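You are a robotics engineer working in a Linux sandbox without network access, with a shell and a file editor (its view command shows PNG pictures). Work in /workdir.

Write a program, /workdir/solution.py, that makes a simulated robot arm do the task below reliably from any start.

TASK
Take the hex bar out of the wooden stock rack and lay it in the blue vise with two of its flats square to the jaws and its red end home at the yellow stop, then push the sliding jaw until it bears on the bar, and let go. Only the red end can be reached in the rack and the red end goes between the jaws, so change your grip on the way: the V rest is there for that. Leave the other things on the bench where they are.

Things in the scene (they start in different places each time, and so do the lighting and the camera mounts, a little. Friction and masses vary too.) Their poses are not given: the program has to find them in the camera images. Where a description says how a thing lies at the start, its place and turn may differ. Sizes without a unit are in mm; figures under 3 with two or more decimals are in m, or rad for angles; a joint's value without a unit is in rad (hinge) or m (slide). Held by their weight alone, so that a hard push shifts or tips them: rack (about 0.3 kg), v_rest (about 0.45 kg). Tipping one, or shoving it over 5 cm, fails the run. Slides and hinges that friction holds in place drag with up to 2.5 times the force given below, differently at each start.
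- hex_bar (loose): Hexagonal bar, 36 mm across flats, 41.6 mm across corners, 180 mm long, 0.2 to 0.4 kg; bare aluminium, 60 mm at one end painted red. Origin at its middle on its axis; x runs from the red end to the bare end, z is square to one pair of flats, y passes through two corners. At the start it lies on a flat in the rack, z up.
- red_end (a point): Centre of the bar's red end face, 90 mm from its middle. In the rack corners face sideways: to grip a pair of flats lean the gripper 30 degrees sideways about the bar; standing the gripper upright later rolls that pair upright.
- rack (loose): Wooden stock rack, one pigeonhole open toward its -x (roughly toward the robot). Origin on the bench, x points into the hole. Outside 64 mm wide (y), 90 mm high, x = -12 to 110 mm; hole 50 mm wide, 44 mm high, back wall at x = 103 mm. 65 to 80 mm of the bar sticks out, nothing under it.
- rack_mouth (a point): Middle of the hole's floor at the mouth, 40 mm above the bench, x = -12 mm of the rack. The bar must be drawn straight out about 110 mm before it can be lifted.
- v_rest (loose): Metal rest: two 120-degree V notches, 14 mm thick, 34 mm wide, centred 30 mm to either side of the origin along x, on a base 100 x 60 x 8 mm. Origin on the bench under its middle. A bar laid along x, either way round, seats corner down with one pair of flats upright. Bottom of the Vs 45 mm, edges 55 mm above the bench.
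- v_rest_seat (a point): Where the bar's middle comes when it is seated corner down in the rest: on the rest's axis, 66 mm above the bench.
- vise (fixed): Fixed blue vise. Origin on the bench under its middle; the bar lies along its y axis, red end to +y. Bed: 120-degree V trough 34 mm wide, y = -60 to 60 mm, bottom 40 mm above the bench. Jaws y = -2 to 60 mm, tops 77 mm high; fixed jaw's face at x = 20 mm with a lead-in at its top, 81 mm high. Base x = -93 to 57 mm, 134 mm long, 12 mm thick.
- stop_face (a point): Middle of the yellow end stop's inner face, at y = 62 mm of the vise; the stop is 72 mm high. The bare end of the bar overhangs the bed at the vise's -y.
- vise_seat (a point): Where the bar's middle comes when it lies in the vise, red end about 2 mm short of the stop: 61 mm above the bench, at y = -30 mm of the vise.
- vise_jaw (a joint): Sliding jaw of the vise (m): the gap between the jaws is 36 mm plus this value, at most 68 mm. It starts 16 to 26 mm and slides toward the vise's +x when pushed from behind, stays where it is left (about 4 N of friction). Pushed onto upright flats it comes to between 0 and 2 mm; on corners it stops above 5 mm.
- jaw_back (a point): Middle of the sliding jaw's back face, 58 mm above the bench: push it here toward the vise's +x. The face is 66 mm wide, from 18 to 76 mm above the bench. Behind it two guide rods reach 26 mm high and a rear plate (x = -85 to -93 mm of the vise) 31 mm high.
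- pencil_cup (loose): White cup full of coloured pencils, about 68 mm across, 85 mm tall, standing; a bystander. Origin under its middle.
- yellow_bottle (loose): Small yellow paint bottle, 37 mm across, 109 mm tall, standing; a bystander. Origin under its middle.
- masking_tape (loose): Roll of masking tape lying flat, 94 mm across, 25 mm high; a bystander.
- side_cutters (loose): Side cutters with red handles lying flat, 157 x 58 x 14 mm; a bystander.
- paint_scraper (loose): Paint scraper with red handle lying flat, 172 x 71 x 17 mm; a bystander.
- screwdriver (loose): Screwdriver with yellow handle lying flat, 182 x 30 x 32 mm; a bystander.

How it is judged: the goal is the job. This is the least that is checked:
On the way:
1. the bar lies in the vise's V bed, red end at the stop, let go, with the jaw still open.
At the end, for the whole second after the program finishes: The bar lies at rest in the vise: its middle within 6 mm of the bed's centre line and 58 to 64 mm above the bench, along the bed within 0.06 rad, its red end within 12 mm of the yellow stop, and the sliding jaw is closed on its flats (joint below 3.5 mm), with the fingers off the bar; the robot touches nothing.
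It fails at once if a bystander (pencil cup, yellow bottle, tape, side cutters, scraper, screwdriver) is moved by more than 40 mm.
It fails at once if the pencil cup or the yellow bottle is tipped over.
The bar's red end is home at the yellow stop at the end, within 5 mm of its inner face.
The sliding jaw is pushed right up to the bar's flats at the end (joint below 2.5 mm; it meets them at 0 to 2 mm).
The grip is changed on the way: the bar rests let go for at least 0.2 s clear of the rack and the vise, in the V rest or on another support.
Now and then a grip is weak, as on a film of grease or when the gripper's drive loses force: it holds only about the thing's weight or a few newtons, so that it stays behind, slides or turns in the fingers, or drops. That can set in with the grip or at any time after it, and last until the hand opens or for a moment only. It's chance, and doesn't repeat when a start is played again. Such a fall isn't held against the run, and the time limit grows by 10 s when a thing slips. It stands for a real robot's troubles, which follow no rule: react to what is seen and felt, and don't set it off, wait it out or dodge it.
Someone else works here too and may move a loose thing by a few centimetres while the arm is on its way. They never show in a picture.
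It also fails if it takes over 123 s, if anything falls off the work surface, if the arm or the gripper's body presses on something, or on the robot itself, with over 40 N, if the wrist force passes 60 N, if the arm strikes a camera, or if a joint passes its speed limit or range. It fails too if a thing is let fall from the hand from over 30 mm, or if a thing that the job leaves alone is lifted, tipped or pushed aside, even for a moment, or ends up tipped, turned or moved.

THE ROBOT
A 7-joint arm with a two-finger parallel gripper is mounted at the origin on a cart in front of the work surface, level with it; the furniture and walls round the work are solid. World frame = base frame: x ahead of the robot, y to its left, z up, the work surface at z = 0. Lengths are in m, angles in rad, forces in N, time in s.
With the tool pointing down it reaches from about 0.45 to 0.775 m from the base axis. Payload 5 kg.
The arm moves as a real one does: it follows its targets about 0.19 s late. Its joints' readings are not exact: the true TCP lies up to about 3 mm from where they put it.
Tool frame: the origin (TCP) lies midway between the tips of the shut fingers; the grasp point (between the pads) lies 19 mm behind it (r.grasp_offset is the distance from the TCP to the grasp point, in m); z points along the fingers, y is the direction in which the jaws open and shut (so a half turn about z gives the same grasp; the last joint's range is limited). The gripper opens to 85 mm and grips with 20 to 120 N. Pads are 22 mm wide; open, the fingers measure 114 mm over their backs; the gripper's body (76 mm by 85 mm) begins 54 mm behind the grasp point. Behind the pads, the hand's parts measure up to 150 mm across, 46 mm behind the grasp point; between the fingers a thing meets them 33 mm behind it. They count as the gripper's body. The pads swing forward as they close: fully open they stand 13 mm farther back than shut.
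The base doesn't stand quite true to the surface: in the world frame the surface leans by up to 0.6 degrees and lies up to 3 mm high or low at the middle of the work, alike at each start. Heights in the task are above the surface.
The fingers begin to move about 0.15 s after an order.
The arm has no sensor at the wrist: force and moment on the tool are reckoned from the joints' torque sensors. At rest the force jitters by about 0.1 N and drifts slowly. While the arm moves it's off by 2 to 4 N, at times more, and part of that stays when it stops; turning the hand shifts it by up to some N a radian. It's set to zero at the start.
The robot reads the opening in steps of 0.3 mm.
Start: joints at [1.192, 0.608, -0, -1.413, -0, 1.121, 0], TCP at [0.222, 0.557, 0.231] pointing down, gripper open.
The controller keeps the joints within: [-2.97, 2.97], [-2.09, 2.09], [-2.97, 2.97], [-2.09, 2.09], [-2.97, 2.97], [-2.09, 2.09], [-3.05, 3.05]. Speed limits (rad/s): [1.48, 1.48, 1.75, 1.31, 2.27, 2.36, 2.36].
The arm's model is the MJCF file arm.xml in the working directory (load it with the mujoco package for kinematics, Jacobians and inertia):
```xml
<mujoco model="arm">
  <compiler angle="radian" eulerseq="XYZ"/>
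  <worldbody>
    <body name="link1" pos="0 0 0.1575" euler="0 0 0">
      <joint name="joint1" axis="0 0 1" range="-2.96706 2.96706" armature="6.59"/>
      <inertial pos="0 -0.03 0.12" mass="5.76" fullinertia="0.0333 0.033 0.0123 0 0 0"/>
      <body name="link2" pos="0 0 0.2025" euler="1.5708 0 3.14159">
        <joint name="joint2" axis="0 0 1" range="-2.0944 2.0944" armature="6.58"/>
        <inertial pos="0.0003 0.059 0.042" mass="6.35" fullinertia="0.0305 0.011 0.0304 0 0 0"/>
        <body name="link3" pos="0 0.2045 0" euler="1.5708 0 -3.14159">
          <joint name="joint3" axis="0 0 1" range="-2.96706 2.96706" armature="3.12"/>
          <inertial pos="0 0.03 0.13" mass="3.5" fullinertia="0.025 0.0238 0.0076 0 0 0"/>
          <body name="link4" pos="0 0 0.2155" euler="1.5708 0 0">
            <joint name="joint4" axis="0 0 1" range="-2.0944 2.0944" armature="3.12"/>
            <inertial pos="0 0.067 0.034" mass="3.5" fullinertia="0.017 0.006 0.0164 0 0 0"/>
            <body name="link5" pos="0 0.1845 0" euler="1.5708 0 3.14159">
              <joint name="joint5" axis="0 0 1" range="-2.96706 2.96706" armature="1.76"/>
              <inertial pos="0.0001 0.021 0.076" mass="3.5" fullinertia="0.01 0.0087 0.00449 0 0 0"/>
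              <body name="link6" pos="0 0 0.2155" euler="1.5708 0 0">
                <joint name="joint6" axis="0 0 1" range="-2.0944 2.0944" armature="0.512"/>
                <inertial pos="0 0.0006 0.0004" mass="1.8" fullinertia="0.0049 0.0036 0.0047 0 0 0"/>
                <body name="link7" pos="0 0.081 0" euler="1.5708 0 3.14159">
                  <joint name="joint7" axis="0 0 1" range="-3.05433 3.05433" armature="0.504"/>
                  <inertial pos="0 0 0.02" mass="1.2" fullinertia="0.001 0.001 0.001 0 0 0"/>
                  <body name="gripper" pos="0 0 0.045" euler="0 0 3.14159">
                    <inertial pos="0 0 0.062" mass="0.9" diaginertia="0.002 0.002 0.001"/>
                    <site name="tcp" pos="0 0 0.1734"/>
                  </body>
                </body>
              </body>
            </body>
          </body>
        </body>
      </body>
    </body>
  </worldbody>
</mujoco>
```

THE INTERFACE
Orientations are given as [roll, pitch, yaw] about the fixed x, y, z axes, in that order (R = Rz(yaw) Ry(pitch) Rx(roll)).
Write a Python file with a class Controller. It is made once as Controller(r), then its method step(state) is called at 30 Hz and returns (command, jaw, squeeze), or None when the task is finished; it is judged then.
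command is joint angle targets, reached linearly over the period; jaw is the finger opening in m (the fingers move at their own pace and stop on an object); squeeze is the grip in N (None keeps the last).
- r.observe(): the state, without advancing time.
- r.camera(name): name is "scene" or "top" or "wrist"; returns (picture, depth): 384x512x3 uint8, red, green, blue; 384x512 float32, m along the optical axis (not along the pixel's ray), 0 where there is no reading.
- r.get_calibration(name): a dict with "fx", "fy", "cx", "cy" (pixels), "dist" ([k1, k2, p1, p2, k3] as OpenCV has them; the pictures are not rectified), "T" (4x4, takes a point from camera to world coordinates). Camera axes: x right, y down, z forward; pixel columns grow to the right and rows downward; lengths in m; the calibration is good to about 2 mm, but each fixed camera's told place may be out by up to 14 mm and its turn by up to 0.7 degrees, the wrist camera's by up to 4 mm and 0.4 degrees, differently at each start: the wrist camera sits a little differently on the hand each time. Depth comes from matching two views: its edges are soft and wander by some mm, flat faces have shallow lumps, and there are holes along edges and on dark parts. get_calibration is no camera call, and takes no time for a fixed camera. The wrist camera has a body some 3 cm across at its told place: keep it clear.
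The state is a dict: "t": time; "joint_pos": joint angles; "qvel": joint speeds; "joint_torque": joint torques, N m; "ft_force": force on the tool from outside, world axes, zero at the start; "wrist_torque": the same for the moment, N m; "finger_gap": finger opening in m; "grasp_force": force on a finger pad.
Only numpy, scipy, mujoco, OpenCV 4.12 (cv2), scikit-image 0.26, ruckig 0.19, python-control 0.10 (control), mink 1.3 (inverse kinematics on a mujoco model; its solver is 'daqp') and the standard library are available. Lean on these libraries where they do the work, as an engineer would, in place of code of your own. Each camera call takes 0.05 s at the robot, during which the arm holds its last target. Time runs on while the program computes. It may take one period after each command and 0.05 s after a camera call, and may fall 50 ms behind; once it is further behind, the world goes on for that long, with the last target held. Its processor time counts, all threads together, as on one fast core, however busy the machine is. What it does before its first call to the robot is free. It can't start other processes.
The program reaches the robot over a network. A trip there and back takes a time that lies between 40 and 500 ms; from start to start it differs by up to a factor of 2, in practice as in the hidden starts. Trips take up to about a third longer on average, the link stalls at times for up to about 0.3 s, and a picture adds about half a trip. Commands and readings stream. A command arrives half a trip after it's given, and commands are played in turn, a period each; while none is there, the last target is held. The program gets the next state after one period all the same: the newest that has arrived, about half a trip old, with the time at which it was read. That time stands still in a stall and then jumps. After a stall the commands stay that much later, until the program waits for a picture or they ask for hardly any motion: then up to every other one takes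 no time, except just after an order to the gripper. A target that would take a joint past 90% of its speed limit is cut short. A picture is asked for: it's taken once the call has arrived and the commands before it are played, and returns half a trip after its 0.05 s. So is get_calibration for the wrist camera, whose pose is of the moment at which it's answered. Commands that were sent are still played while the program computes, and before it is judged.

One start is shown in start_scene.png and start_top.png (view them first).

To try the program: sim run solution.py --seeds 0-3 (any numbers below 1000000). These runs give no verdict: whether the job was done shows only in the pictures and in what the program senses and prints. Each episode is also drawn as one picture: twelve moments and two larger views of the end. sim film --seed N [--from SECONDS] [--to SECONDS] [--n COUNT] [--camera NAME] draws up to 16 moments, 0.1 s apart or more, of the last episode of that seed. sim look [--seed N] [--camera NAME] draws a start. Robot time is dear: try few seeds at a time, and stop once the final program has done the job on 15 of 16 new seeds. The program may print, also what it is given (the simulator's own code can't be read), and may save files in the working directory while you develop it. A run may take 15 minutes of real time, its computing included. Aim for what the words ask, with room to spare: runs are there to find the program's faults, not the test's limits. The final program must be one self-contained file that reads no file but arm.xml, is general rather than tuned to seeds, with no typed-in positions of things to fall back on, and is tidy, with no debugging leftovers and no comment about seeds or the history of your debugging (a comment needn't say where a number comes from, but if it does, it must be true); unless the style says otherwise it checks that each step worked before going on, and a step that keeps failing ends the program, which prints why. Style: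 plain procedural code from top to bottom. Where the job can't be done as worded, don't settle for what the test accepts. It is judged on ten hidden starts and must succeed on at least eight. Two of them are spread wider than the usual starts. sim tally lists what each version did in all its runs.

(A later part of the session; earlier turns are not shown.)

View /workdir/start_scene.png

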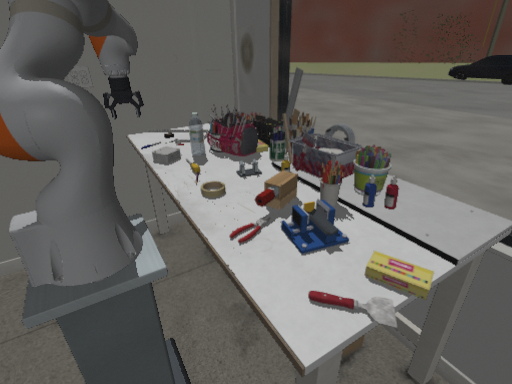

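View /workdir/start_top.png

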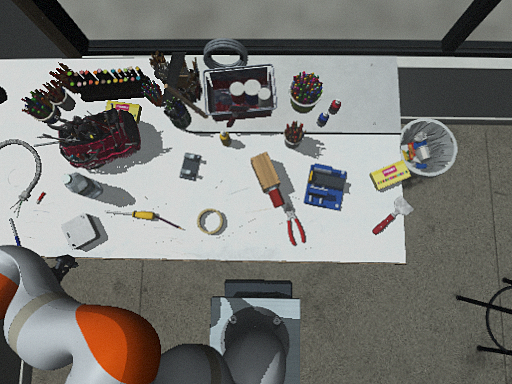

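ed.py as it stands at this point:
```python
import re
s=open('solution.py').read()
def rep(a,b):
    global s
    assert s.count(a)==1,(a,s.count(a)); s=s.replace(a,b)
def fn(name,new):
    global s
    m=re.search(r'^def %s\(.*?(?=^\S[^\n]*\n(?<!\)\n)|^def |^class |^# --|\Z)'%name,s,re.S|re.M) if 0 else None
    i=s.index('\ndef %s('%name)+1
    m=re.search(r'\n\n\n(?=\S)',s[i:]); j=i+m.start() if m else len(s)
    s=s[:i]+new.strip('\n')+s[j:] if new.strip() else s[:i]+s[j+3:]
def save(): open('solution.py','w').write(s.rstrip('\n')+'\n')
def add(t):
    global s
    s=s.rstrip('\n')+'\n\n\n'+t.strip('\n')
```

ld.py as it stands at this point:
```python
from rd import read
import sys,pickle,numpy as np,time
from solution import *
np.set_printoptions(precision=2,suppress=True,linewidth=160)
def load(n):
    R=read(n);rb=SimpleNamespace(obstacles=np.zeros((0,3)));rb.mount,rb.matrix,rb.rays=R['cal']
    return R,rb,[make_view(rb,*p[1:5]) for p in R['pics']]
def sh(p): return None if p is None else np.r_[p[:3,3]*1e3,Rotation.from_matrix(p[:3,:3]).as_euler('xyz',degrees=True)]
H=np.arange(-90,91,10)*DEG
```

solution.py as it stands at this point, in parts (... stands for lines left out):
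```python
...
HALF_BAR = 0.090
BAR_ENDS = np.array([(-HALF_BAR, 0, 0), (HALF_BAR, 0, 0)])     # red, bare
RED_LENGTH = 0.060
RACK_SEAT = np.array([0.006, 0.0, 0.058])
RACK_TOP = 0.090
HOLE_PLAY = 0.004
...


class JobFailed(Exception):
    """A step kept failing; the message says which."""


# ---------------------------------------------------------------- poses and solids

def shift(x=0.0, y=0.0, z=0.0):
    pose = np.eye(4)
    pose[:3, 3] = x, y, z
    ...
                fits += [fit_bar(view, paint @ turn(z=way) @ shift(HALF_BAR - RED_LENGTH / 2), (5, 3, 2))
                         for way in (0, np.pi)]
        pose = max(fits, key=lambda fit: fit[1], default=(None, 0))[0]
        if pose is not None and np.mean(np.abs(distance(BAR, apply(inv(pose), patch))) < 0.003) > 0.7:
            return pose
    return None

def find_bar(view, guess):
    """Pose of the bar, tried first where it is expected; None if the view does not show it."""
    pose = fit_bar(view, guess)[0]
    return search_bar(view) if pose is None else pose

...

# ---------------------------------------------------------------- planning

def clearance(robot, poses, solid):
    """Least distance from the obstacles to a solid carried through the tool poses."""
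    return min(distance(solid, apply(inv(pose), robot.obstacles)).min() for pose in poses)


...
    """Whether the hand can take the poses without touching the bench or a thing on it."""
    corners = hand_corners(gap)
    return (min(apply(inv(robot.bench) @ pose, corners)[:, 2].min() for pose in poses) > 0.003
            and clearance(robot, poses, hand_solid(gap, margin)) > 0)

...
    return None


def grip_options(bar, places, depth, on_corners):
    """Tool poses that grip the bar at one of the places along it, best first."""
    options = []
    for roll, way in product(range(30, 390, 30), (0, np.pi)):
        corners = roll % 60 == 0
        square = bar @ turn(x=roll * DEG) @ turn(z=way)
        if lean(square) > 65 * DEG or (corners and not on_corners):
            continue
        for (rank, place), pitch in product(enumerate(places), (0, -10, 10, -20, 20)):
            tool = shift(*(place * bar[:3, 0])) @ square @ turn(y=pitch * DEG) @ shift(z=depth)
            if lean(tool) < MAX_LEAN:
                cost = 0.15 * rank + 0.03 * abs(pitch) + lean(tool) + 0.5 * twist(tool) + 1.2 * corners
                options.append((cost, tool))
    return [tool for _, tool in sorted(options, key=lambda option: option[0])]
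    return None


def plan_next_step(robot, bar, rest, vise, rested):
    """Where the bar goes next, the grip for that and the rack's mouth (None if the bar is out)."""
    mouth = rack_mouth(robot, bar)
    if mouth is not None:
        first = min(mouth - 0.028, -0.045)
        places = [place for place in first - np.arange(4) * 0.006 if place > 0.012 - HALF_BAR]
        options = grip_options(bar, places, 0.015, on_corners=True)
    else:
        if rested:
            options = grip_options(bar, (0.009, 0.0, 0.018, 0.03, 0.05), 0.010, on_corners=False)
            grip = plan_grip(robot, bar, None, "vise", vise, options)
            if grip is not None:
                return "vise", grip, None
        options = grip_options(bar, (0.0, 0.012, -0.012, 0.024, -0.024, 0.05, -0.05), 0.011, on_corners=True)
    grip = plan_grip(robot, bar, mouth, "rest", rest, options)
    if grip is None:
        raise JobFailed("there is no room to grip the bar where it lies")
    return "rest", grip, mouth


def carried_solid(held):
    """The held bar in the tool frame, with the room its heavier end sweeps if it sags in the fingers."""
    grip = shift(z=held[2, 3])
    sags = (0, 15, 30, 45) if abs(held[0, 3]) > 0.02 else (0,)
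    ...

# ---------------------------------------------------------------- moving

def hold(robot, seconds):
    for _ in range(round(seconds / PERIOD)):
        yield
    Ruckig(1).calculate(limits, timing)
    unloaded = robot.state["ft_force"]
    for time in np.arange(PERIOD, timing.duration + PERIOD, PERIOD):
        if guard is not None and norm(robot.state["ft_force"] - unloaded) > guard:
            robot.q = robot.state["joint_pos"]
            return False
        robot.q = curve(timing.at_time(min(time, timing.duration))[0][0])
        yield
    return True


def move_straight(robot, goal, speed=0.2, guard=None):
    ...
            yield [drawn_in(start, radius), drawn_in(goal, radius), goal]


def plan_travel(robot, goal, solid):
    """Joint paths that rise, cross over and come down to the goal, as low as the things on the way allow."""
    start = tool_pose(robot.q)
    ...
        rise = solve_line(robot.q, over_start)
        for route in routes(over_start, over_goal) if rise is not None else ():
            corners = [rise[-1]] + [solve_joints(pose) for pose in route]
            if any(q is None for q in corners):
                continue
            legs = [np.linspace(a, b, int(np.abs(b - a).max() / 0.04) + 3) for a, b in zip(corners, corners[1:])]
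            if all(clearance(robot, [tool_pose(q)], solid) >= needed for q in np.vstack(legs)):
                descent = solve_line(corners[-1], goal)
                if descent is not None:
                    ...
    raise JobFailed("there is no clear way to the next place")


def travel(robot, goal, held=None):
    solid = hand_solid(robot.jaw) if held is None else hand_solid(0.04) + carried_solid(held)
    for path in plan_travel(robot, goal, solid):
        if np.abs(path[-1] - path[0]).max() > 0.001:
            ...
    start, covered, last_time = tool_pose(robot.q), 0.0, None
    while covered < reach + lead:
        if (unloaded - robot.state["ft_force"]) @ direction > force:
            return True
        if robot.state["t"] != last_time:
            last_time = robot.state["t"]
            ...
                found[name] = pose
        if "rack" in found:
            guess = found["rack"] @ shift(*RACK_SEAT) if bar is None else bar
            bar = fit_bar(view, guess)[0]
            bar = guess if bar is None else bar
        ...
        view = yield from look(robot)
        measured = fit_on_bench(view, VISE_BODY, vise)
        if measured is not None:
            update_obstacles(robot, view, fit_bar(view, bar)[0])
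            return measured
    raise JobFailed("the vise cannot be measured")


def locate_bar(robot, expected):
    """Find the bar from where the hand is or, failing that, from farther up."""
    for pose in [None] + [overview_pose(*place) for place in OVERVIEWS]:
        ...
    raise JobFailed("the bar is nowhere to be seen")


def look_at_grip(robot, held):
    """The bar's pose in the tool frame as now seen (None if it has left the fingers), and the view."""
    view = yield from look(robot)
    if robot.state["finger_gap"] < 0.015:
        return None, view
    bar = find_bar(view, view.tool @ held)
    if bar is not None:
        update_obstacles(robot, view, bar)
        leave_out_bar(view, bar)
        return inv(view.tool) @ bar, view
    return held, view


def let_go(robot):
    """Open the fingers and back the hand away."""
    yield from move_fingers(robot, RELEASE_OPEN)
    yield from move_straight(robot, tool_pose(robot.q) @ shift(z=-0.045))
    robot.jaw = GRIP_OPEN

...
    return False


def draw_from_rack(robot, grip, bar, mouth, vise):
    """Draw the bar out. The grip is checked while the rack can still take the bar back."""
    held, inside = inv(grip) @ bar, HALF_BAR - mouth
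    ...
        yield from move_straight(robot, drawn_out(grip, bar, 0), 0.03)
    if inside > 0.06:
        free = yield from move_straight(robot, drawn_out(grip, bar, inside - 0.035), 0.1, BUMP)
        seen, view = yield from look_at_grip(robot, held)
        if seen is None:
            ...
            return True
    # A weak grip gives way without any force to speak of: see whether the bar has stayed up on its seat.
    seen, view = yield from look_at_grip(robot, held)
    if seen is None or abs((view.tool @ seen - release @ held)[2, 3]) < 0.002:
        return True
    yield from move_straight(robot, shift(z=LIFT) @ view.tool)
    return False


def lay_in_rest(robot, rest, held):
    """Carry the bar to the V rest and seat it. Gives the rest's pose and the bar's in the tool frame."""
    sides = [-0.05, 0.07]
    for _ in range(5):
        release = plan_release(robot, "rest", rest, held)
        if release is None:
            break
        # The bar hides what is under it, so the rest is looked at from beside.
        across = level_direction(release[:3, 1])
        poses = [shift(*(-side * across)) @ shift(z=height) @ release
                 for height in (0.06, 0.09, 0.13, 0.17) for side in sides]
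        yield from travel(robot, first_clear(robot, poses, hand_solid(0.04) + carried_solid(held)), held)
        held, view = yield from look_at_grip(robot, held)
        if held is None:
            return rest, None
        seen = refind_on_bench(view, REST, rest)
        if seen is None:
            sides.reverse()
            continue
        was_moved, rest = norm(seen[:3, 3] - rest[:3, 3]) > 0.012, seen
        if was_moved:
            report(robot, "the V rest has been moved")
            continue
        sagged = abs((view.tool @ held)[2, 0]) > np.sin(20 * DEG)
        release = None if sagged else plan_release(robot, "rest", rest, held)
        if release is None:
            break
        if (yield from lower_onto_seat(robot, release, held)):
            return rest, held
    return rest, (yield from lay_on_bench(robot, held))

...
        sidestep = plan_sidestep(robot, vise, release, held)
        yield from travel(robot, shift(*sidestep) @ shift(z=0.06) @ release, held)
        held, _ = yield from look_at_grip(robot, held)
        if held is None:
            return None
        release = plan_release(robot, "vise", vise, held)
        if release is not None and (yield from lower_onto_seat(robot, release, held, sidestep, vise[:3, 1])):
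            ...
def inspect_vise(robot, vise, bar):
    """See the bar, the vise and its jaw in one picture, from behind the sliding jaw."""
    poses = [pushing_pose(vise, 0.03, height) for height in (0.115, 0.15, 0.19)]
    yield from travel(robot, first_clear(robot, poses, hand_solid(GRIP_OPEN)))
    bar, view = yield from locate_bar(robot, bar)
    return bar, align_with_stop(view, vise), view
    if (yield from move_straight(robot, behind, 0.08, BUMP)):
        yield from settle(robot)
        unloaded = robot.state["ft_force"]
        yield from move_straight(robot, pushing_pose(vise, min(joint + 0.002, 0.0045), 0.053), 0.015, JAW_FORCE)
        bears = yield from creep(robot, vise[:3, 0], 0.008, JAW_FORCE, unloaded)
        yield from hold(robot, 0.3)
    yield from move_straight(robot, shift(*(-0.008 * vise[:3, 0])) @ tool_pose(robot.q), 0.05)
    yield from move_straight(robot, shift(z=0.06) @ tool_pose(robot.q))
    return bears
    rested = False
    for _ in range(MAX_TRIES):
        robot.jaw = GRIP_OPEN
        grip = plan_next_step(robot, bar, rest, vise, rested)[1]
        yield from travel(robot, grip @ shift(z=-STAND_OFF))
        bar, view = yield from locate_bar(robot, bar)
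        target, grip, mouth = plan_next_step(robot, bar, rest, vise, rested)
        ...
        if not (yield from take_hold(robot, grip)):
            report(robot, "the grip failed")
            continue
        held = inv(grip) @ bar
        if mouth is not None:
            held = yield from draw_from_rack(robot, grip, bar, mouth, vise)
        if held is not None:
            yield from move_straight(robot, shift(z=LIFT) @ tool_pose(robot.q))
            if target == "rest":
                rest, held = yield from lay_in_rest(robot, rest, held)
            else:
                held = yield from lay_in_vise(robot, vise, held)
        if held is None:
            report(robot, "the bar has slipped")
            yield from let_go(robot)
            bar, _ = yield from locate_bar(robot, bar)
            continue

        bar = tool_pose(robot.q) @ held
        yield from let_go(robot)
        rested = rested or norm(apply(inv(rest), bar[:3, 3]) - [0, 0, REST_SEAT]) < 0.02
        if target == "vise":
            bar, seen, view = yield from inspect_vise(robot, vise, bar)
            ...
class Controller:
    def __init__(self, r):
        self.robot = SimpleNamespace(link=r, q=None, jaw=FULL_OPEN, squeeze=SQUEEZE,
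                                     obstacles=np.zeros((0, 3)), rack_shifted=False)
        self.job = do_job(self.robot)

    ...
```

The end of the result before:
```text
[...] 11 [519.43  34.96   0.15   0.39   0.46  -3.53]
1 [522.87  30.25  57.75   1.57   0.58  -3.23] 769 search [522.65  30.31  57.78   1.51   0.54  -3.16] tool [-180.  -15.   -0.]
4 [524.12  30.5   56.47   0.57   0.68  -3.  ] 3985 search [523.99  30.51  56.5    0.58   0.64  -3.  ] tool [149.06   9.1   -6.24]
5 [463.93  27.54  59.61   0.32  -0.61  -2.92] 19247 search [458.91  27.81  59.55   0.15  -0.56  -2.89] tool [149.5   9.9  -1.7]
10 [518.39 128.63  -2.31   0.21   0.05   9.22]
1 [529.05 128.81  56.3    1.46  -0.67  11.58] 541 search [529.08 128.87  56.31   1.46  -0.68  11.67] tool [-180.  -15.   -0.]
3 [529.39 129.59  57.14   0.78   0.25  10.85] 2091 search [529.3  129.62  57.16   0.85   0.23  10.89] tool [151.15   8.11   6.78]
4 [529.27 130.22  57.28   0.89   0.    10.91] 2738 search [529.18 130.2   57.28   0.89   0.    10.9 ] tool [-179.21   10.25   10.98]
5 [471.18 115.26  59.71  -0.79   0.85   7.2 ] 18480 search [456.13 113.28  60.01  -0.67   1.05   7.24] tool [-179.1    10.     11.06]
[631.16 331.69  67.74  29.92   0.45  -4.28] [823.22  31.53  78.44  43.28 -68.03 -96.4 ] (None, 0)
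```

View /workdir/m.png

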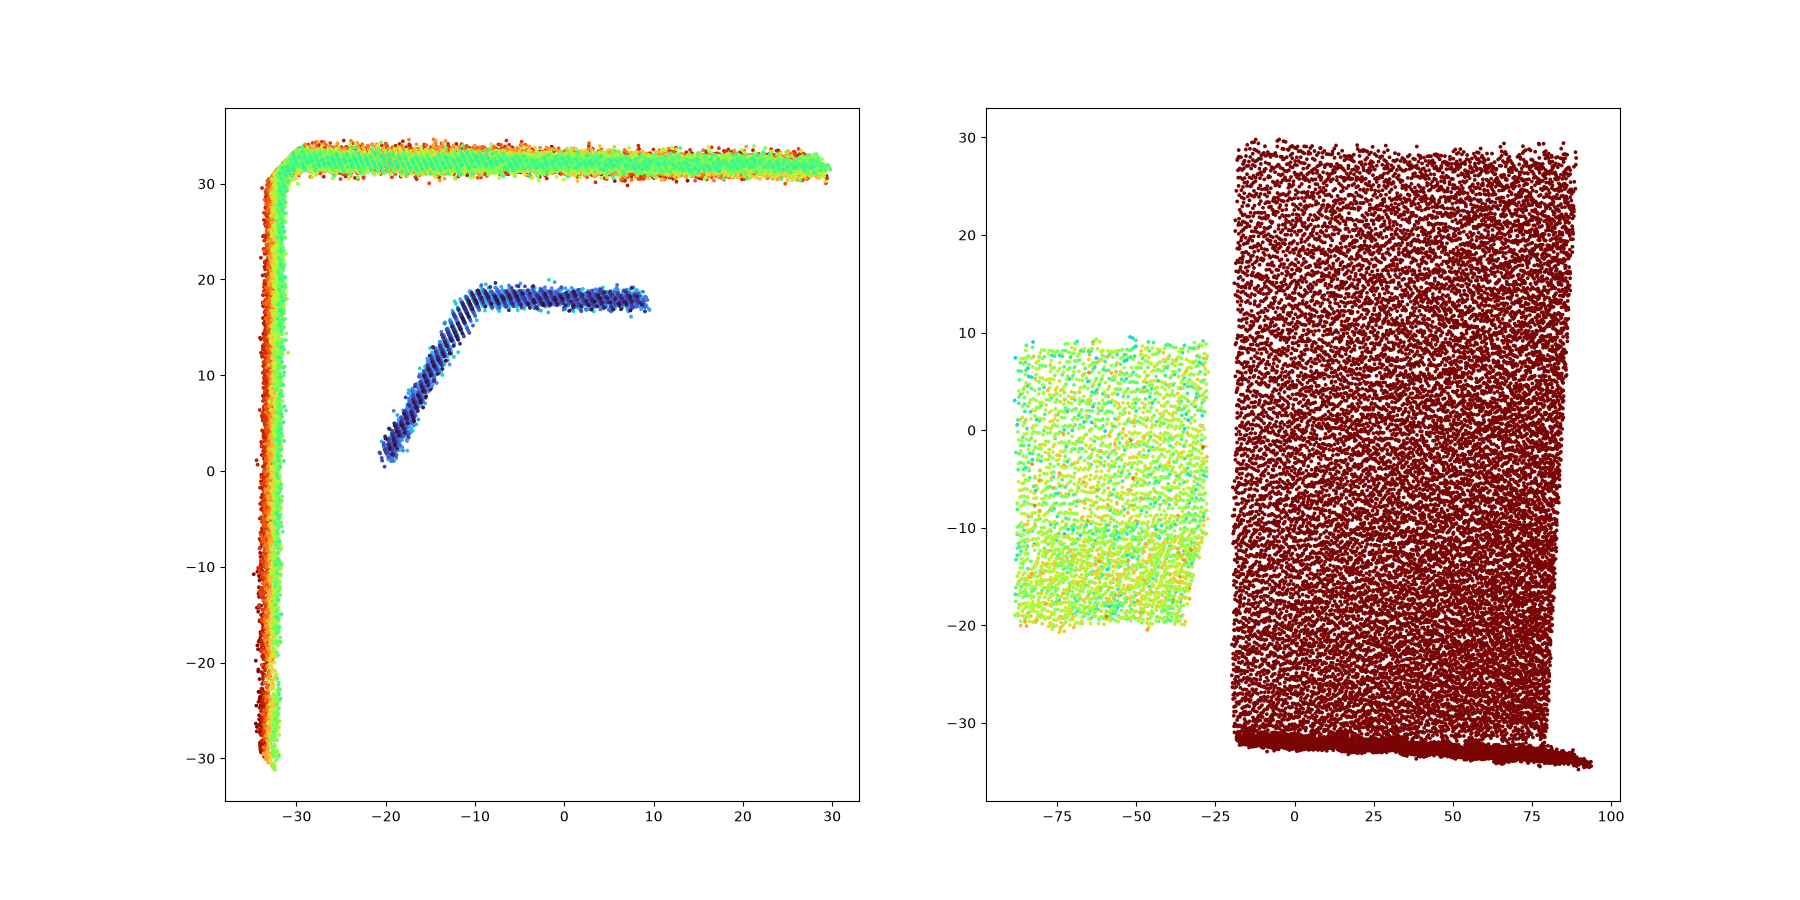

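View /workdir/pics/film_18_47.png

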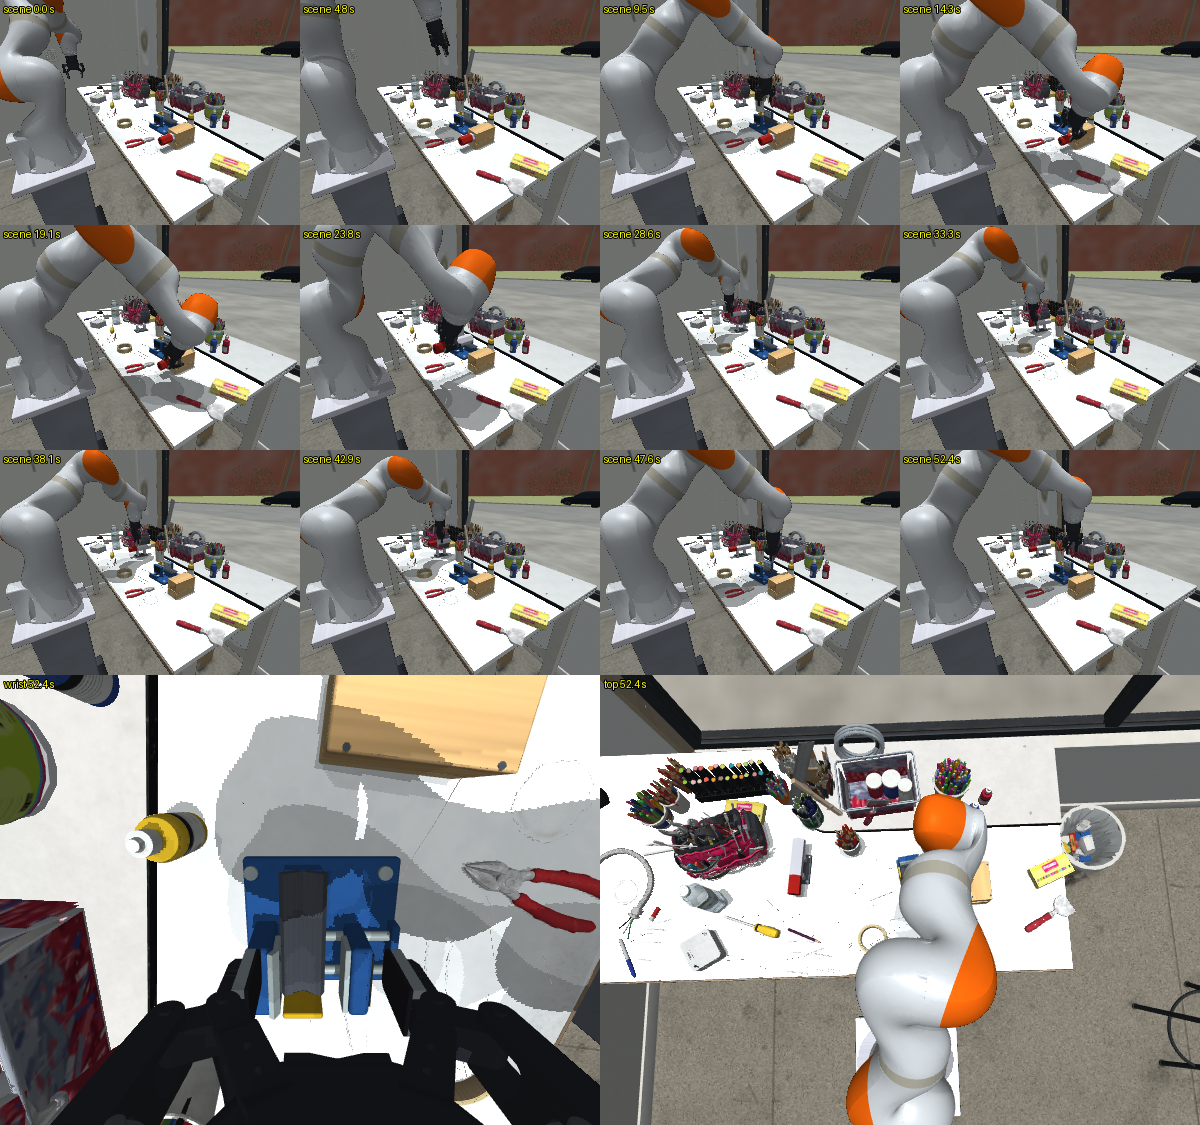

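```bash
cd /workdir; cat > e6.py <<'E'
from ed import *
import ed
rep('''    """A step kept failing; the message says which."""
''','''    """A step kept failing; the message says which."""


class BarLost(Exception):
    """The fingers have shut on nothing while they should be holding the bar."""
''')
fn('fit_bar','''
def place_along_axis(view, prism):
    """Slide the bar along a fitted prism to where its ends and its paint explain the picture best.

    Gives the pose and a score for it, or (None, 0) if the picture does not bear the bar out.
    """
    hits, excess, red = compare_with_view(view, PRISM, prism, stride=1)
    tolerance = depth_tolerance(view, prism)
    on_bar, seen_past = np.abs(excess) < tolerance, excess > 2 * tolerance
    slides = np.arange(-0.08, 0.08, 0.00025)

    def count(pixels, start, end):
        along = np.sort(hits[pixels, 0])
        return np.searchsorted(along, slides + end) - np.searchsorted(along, slides + start)

    paint = RED_LENGTH - HALF_BAR
    confirmed = count(on_bar & red, -HALF_BAR, paint) + count(on_bar & ~red, paint, HALF_BAR)
    refuted = count(on_bar | seen_past, -HALF_BAR, HALF_BAR) - confirmed
    best = np.argmax(confirmed - refuted)
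    bar = prism @ shift(slides[best])

    pixel_size = norm(bar[:3, 3] - view.camera[:3, 3]) * (view.rays[0, 1, 0] - view.rays[0, 0, 0])
    seen = hits[on_bar & (np.abs(hits[:, 0] - slides[best]) < HALF_BAR)]
    per_flat = np.sort(np.bincount(np.argmax(seen @ PRISM[0][:, :3].T, axis=1), minlength=6))
    if (confirmed[best] * pixel_size ** 2 < 0.0007 or refuted[best] > 0.25 * confirmed[best]
            or per_flat[-1] > 0.85 * len(seen) or norm(bar[:2, 3]) > REACH + 0.035
            or apply(inv(view.bench) @ bar, BAR_ENDS)[:, 2].min() < -0.003):
        return None, 0
    return bar, confirmed[best] - refuted[best]


def best_bar(view, prisms):
    fits = [place_along_axis(view, prism) for prism in prisms if prism is not None]
    return max(fits, key=lambda fit: fit[1], default=(None, 0))[0]


def fit_bar(view, guess):
    """Pose of the bar near the guess, or None. The fit that starts on the paint is blind to things nearby."""
    paint = fit_prism(view.red_points, guess, (10, 4))
    return best_bar(view, [fit_prism(view.points, guess, (7, 4, 2)),
                           None if paint is None else fit_prism(view.points, paint, (3, 2))])
''')
i=ed.s.index("        fits = []\n");j=ed.s.index("        if pose is not None and np.mean")
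ed.s=ed.s[:i]+"""        paints = [fit_prism(patch, shift(*centre) @ attitude @ turn(x=roll), (12, 6, 3)) for roll in (0, 30 * DEG)]
        guesses = [paint @ turn(z=way) @ shift(HALF_BAR - RED_LENGTH / 2)
                   for paint in paints if paint is not None for way in (0, np.pi)]
        pose = best_bar(view, [fit_prism(view.points, guess, (4, 3, 2)) for guess in guesses])
"""+ed.s[j:]
ed.s=ed.s.replace("fit_bar(view, guess)[0]","fit_bar(view, guess)").replace("fit_bar(view, bar)[0]","fit_bar(view, bar)")
rep("RACK = [","""BAR_EDGES = np.array([(x, 0.0208 * np.cos(a), 0.0208 * np.sin(a))
                      for x in np.linspace(-HALF_BAR, HALF_BAR, 19) for a in np.arange(6) * 60 * DEG])
RACK = [""")
rep("def clearance(robot, poses, solid):","def clearance(obstacles, poses, solid):")
rep("apply(inv(pose), robot.obstacles)).min()","apply(inv(pose), obstacles)).min()")
i=ed.s.index("def plan_travel");j=ed.s.index("def travel(")
ed.s=ed.s[:i]+ed.s[i:j].replace("clearance(robot,","clearance(obstacles,").replace("(robot, goal, solid)","(q, goal, solid, obstacles)").replace("robot.q","q").replace("tool_pose(q)], solid) >= needed for q in","tool_pose(via)], solid) >= needed for via in").replace("any(q is None for q in corners)","any(corner is None for corner in corners)")+ed.s[j:]
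ed.s=ed.s.replace("clearance(robot,","clearance(robot.obstacles,")
fn('travel','''
def travel(robot, goal, held=None, bar=None):
    """Go to the goal with the bar held at a pose in the tool frame, or past the bar lying at a pose."""
    solid = hand_solid(robot.jaw) if held is None else hand_solid(0.04) + carried_solid(held)
    obstacles = robot.obstacles if bar is None else np.vstack([robot.obstacles, apply(bar, BAR_EDGES)])
    for path in plan_travel(robot.q, goal, solid, obstacles):
        if np.abs(path[-1] - path[0]).max() > 0.001:
            yield from follow(robot, path, 0.5 if held is None else 0.35)
''')
rep("travel(robot, grip @ shift(z=-STAND_OFF))","travel(robot, grip @ shift(z=-STAND_OFF), bar=bar)")
rep("first_clear(robot, poses, hand_solid(GRIP_OPEN)))","first_clear(robot, poses, hand_solid(GRIP_OPEN)), bar=bar)")
fn('carried_solid','''
def sagged(held, angle):
    """The held bar's pose after its heavier end has turned down about the pads."""
    pads = shift(z=-0.015)
    return pads @ turn(y=-np.sign(held[0, 3]) * angle) @ inv(pads) @ held


def carried_solid(held):
    """The held bar in the tool frame, with the room it would sweep by sagging if it is held off centre."""
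    sags = (0, 15, 30, 45) if abs(held[0, 3]) > 0.02 else (0,)
    return [moved(BAR, sagged(held, sag * DEG))[0] for sag in sags]


def rest_viewpoints(robot, rest, release, held):
    """Tool poses near the release from which neither the bar nor the fingers hide the V rest."""
    notches = apply(rest, np.array(list(product((-0.037, 0.037), (-0.019, 0.019), [0.05]))))
    in_the_way = hand_solid(0.04)[:4] + moved(BAR, held)
    across, lens = level_direction(release[:3, 1]), robot.mount[:3, 3]
    offsets = product((0.06, 0.09, 0.13, 0.17), np.arange(-0.14, 0.141, 0.01))
    for height, side in sorted(offsets, key=lambda offset: offset[0] + abs(offset[1])):
        pose = shift(*(side * across)) @ shift(z=height) @ release
        seen = apply(inv(pose @ robot.mount), notches)
        if (np.all(np.abs(seen[:, :2] / seen[:, 2:]) < (0.8, 0.62))
                and np.all(cast_rays(in_the_way, lens, apply(inv(pose), notches) - lens) > 1)):
            yield pose
''')
rep("""        if guard is not None and norm""","""        check_grip(robot)
        if guard is not None and norm""")
rep("def hold(robot",'''def check_grip(robot):
    if robot.carrying and robot.state["finger_gap"] < 0.015:
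        raise BarLost


def hold(robot''')
fn('locate_bar','''
def locate_bar(robot, expected, from_above=False):
    """Find the bar from where the hand is (or from above the expected place), then from all around."""
    bearing, radius = np.arctan2(expected[1, 3], expected[0, 3]), norm(expected[:2, 3])
    places = [(bearing, np.clip(radius - 0.04, 0.47, 0.66), 0.25)] + OVERVIEWS
    for place in places if from_above else [None] + places:
        if place is not None:
            yield from travel(robot, overview_pose(*place))
        view = yield from look(robot)
        bar = find_bar(view, expected)
        update_obstacles(robot, view, bar)
        if bar is not None:
            return bar, view
    raise JobFailed("the bar is nowhere to be seen")
''')
fn('look_at_grip','''
def look_at_grip(robot, held):
    """The held bar's pose in the tool frame as it is now seen, and the view without the bar."""
    for _ in range(3):
        view = yield from look(robot)
        check_grip(robot)
        bar = find_bar(view, view.tool @ held)
        for sag in range(8, 57, 8):
            if bar is None:
                bar = fit_bar(view, view.tool @ sagged(held, sag * DEG))
        if bar is not None:
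            update_obstacles(robot, view, bar)
            leave_out_bar(view, bar)
            return inv(view.tool) @ bar, view
    raise JobFailed("the bar in the fingers cannot be seen")
''')
rep('''back the hand away."""
''','''back the hand away."""
    robot.carrying = False
''')
rep("""< 0.045:
            return True""","""< 0.045:
            robot.carrying = True
            return True""")
rep("rack_shifted=False","carrying=False, rack_shifted=False")
fn('draw_from_rack','''
def shift_rack(robot, grip, bar, aside):
    """Slide the rack sideways by means of the bar in its hole."""
    report(robot, f"the rack stands where the bar has to lie: moving it {norm(aside) / MM:.0f} mm")
    robot.rack_shifted = True
    eased = drawn_out(grip, bar, 0)
    yield from move_straight(robot, shift(*(aside + HOLE_PLAY * aside / norm(aside))) @ eased, 0.03, BUMP)
    yield from move_straight(robot, shift(*aside) @ eased, 0.03)


def draw_from_rack(robot, grip, bar, mouth, vise):
    """Draw the bar out; False, with the bar pushed back, if the grip proves poor while the rack is still under it."""
    held, inside = inv(grip) @ bar, HALF_BAR - mouth
    yield from move_straight(robot, drawn_out(grip, bar, 0), 0.03)
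    yield from settle(robot)
    aside = plan_rack_shift(robot, bar, vise)
    if aside.any() and inside > 0.09 and not robot.rack_shifted:
        yield from shift_rack(robot, grip, bar, aside)
        grip, bar = shift(*aside) @ grip, shift(*aside) @ bar
    if inside > 0.08:
        free = yield from move_straight(robot, drawn_out(grip, bar, inside - 0.035), 0.1, BUMP)
        seen, view = yield from look_at_grip(robot, held)
        slid = abs(seen[0, 3] - held[0, 3]) > 0.004
        sags = (inv(view.bench) @ view.tool @ seen)[2, 0] < -1.1 * DEG
        if not free or slid or sags or robot.state["grasp_force"] < 0.7 * SQUEEZE:
            drawn = (bar[:3, 3] - (view.tool @ seen)[:3, 3]) @ bar[:3, 0]
            back = shift(*(max(drawn - 0.003, 0) * level_direction(bar[:3, 0]))) @ view.tool
            yield from move_straight(robot, back, 0.08, BUMP)
            yield from move_straight(robot, shift(z=0.001 - EASE) @ tool_pose(robot.q), 0.03)
            return False
    yield from move_straight(robot, drawn_out(grip, bar, inside + DRAW_EXTRA), 0.1)
    return True
''')
rep("if seen is None or abs(","if abs(")
fn('lay_in_rest','''
def lay_in_rest(robot, rest, held):
    """Carry the bar to the V rest and seat it. Gives the rest's pose and the bar's in the tool frame."""
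    blind = []
    for _ in range(5):
        release = plan_release(robot, "rest", rest, held)
        if release is None:
            break
        poses = (pose for pose in rest_viewpoints(robot, rest, release, held)
                 if all(norm(pose[:3, 3] - place) > 0.06 for place in blind))
        yield from travel(robot, first_clear(robot, poses, hand_solid(0.04) + moved(BAR, held)), held)
        held, view = yield from look_at_grip(robot, held)
        if abs((view.tool @ held)[2, 0]) > np.sin(20 * DEG):
            break
        seen = refind_on_bench(view, REST, rest)
        if seen is None:
            blind.append(view.tool[:3, 3])
            if len(blind) == 4:
                raise JobFailed("the V rest cannot be seen")
            continue
        was_moved, rest = norm(seen[:3, 3] - rest[:3, 3]) > 0.012, seen
        if was_moved:
            report(robot, "the V rest has been moved")
            continue
        release = plan_release(robot, "rest", rest, held)
        if release is not None and (yield from lower_onto_seat(robot, release, held)):
            return rest, held
    return rest, (yield from lay_on_bench(robot, held))
''')
rep("""        if held is None:
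            return None
        release""","        release")
i=ed.s.index("        held = inv(grip) @ bar\n        if mouth");j=ed.s.index("        bar = tool_pose(robot.q) @ held\n")
ed.s=ed.s[:i]+"""        held = inv(grip) @ bar
        try:
            if mouth is not None and not (yield from draw_from_rack(robot, grip, bar, mouth, vise)):
                report(robot, "the bar is loose in the fingers: gripping it anew")
                yield from let_go(robot)
                continue
            yield from move_straight(robot, shift(z=LIFT) @ tool_pose(robot.q))
            if target == "rest":
                rest, held = yield from lay_in_rest(robot, rest, held)
            else:
                held = yield from lay_in_vise(robot, vise, held)
        except BarLost:
            report(robot, "the bar has slipped out of the fingers")
            robot.carrying, robot.jaw = False, GRIP_OPEN
            bar, _ = yield from locate_bar(robot, tool_pose(robot.state["joint_pos"]) @ held, from_above=True)
            continue

"""+ed.s[j:]
rep("def grip_options(bar, places, depth, on_corners):\n    \"\"\"Tool poses that grip the bar at one of the places along it, best first.","def grip_options(bar, places, depth, first_roll):\n    \"\"\"Tool poses that grip the bar's FLATS or CORNERS at one of the places along it, best first.")
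rep("""range(30, 390, 30), (0, np.pi)):
        corners = roll % 60 == 0
""","""range(first_roll, 360, 60), (0, np.pi)):
""")
rep(" or (corners and not on_corners)","");rep(" + 1.2 * corners","")
rep("RACK_SEAT =","FLATS, CORNERS = 30, 0     # degrees of roll about the bar that turn the pads toward them\nRACK_SEAT =")
fn('plan_next_step','''
def plan_next_step(robot, bar, rest, vise, rested):
    """Where the bar goes next, the grip for that and the rack's mouth (None if the bar is out)."""
    mouth = rack_mouth(robot, bar)
    if mouth is not None:
        first = min(mouth - 0.028, -0.045)
        places = [place for place in first - np.arange(4) * 0.006 if place > 0.012 - HALF_BAR]
        choices = [("rest", places, 0.015, FLATS), ("rest", places, 0.015, CORNERS)]
    else:
        places = (0.0, 0.012, -0.012, 0.024, -0.024, 0.05, -0.05, 0.07, -0.07)
        choices = [("rest", places, 0.011, FLATS), ("rest", places, 0.011, CORNERS)]
        if apply(inv(robot.bench), bar[:3, 3])[2] < 0.03:
            choices.pop(0)      # the lower flats of a bar on the bench are out of reach
        elif rested:
            choices.insert(0, ("vise", (0.009, 0.0, 0.018, 0.03, 0.05), 0.010, FLATS))
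    for target, places, depth, sides in choices:
        options = grip_options(bar, places, depth, sides)
        grip = plan_grip(robot, bar, mouth, target, vise if target == "vise" else rest, options)
        if grip is not None:
            return target, grip, mouth
    raise JobFailed("there is no room to grip the bar where it lies")
''')
rep("min(joint + 0.002, 0.0045)","min(joint + 0.002, 0.0035)")
rep("        yield from hold(robot, 0.3)\n","        print('   jaw',bears,JAW_BACK*1e3-11-(inv(vise)@tool_pose(robot.state['joint_pos']))[0,3]*1e3)\n")
save()
E
python e6.py; cat > t5.py <<'E'
from ld import *
import solution as S
for n in (3,4,5,6,7,8,9,10,11,12,13,14,15):
  R,rb,V=load(n);out=[]
  for i,v in enumerate(V[:14]):
    b=search_bar(v)
    if b is None: out.append('%d:-'%i);continue
    f=fit_bar(v,b@shift(.005,.003,-.002)@turn(0,.02,.03))
    out.append('%d:(%d,%d,%d)%s'%(i,*(b[:3,3]*1e3),'X' if f is None else '' if norm(f[:3,3]-b[:3,3])<.001 else '!%.1f'%(norm(f[:3,3]-b[:3,3])*1e3)))
  print(n,*out)
E
OMP_NUM_THREADS=1 OPENBLAS_NUM_THREADS=1 python t5.py
```

```text
3 0:(615,67,57) 1:- 2:(617,68,57)!6.4 3:(546,62,59) 4:(679,-212,124) 5:(660,-166,63) 6:(577,174,116) 7:(579,177,61) 8:(578,178,61) 9:(577,176,61) 10:(576,174,116) 11:(578,179,61) 12:(580,179,62)
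4 0:- 1:(618,-132,56) 2:(620,-131,56) 3:- 4:(617,-132,55) 5:(614,-134,57) 6:(614,-134,55) 7:(614,-134,55)!6.2 8:(612,-134,57) 9:(612,-134,55) 10:(612,-134,55) 11:(559,-170,58) 12:(519,365,126) 13:(572,320,67)
5 0:- 1:(521,-261,54) 2:- 3:(520,-260,55) 4:(520,-260,55) 5:(520,-260,55) 6:(520,-260,55) 7:(453,-249,57) 8:(502,219,125) 9:(544,165,65) 10:(556,-137,114) 11:(561,-135,58) 12:(563,-135,59)
6 0:(488,319,60) 1:(484,315,57) 2:(487,316,59) 3:- 4:- 5:(486,317,59) 6:(424,309,63) 7:(532,116,124) 8:(542,49,65) 9:- 10:(468,-341,57) 11:(470,-341,59)
7 0:- 1:(615,67,58) 2:- 3:(617,68,57)!6.4 4:(545,47,60) 5:(681,-211,124) 6:(660,-166,63) 7:(573,172,120) 8:(578,181,61) 9:(580,181,62)
8 0:- 1:(504,62,56) 2:- 3:(505,64,57) 4:(441,46,60) 5:(605,244,123) 6:(613,296,66) 7:- 8:(635,-156,57) 9:(637,-157,58)
9 0:- 1:(559,16,57) 2:- 3:(559,17,56)!6.1 4:(491,21,58) 5:(642,151,155) 6:(669,196,65) 7:- 8:(601,-195,57) 9:(603,-195,59)
10 0:- 1:(529,128,56) 2:- 3:(529,129,57)!7.3 4:(529,130,57) 5:(456,113,60) 6:(550,-15,193) 7:(550,-15,193) 8:(550,-15,193) 9:(550,-15,193) 10:(550,-15,193) 11:(646,-214,14) 12:(647,-214,14) 13:(554,-15,122)
11 0:- 1:(522,30,57) 2:(525,31,57)!4.1 3:- 4:(523,30,56) 5:(458,27,59) 6:(526,271,127) 7:(539,321,67) 8:- 9:(640,-212,57) 10:(642,-212,58)
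12 0:- 1:(542,-72,56) 2:(540,-71,55) 3:- 4:(543,-71,56) 5:(470,-75,59) 6:(632,325,124) 7:(623,257,66) 8:(571,-332,116) 9:(573,-327,56) 10:(575,-327,57)
13 0:- 1:(573,-269,55) 2:- 3:(572,-263,54) 4:(502,-286,58) 5:(517,39,123) 6:(523,-29,64) 7:- 8:(618,230,61) 9:(620,230,62)
14 0:- 1:(615,160,58) 2:(612,158,56) 3:- 4:(615,161,58) 5:(615,163,57) 6:(559,191,61) 7:(612,-74,124) 8:(609,-25,63) 9:- 10:(579,-347,56) 11:(581,-347,58)
15 0:- 1:(521,-249,59)!6.0 2:- 3:- 4:(519,-247,55) 5:(446,-249,59) 6:(631,397,125) 7:(631,331,67) 8:- 9:-
```

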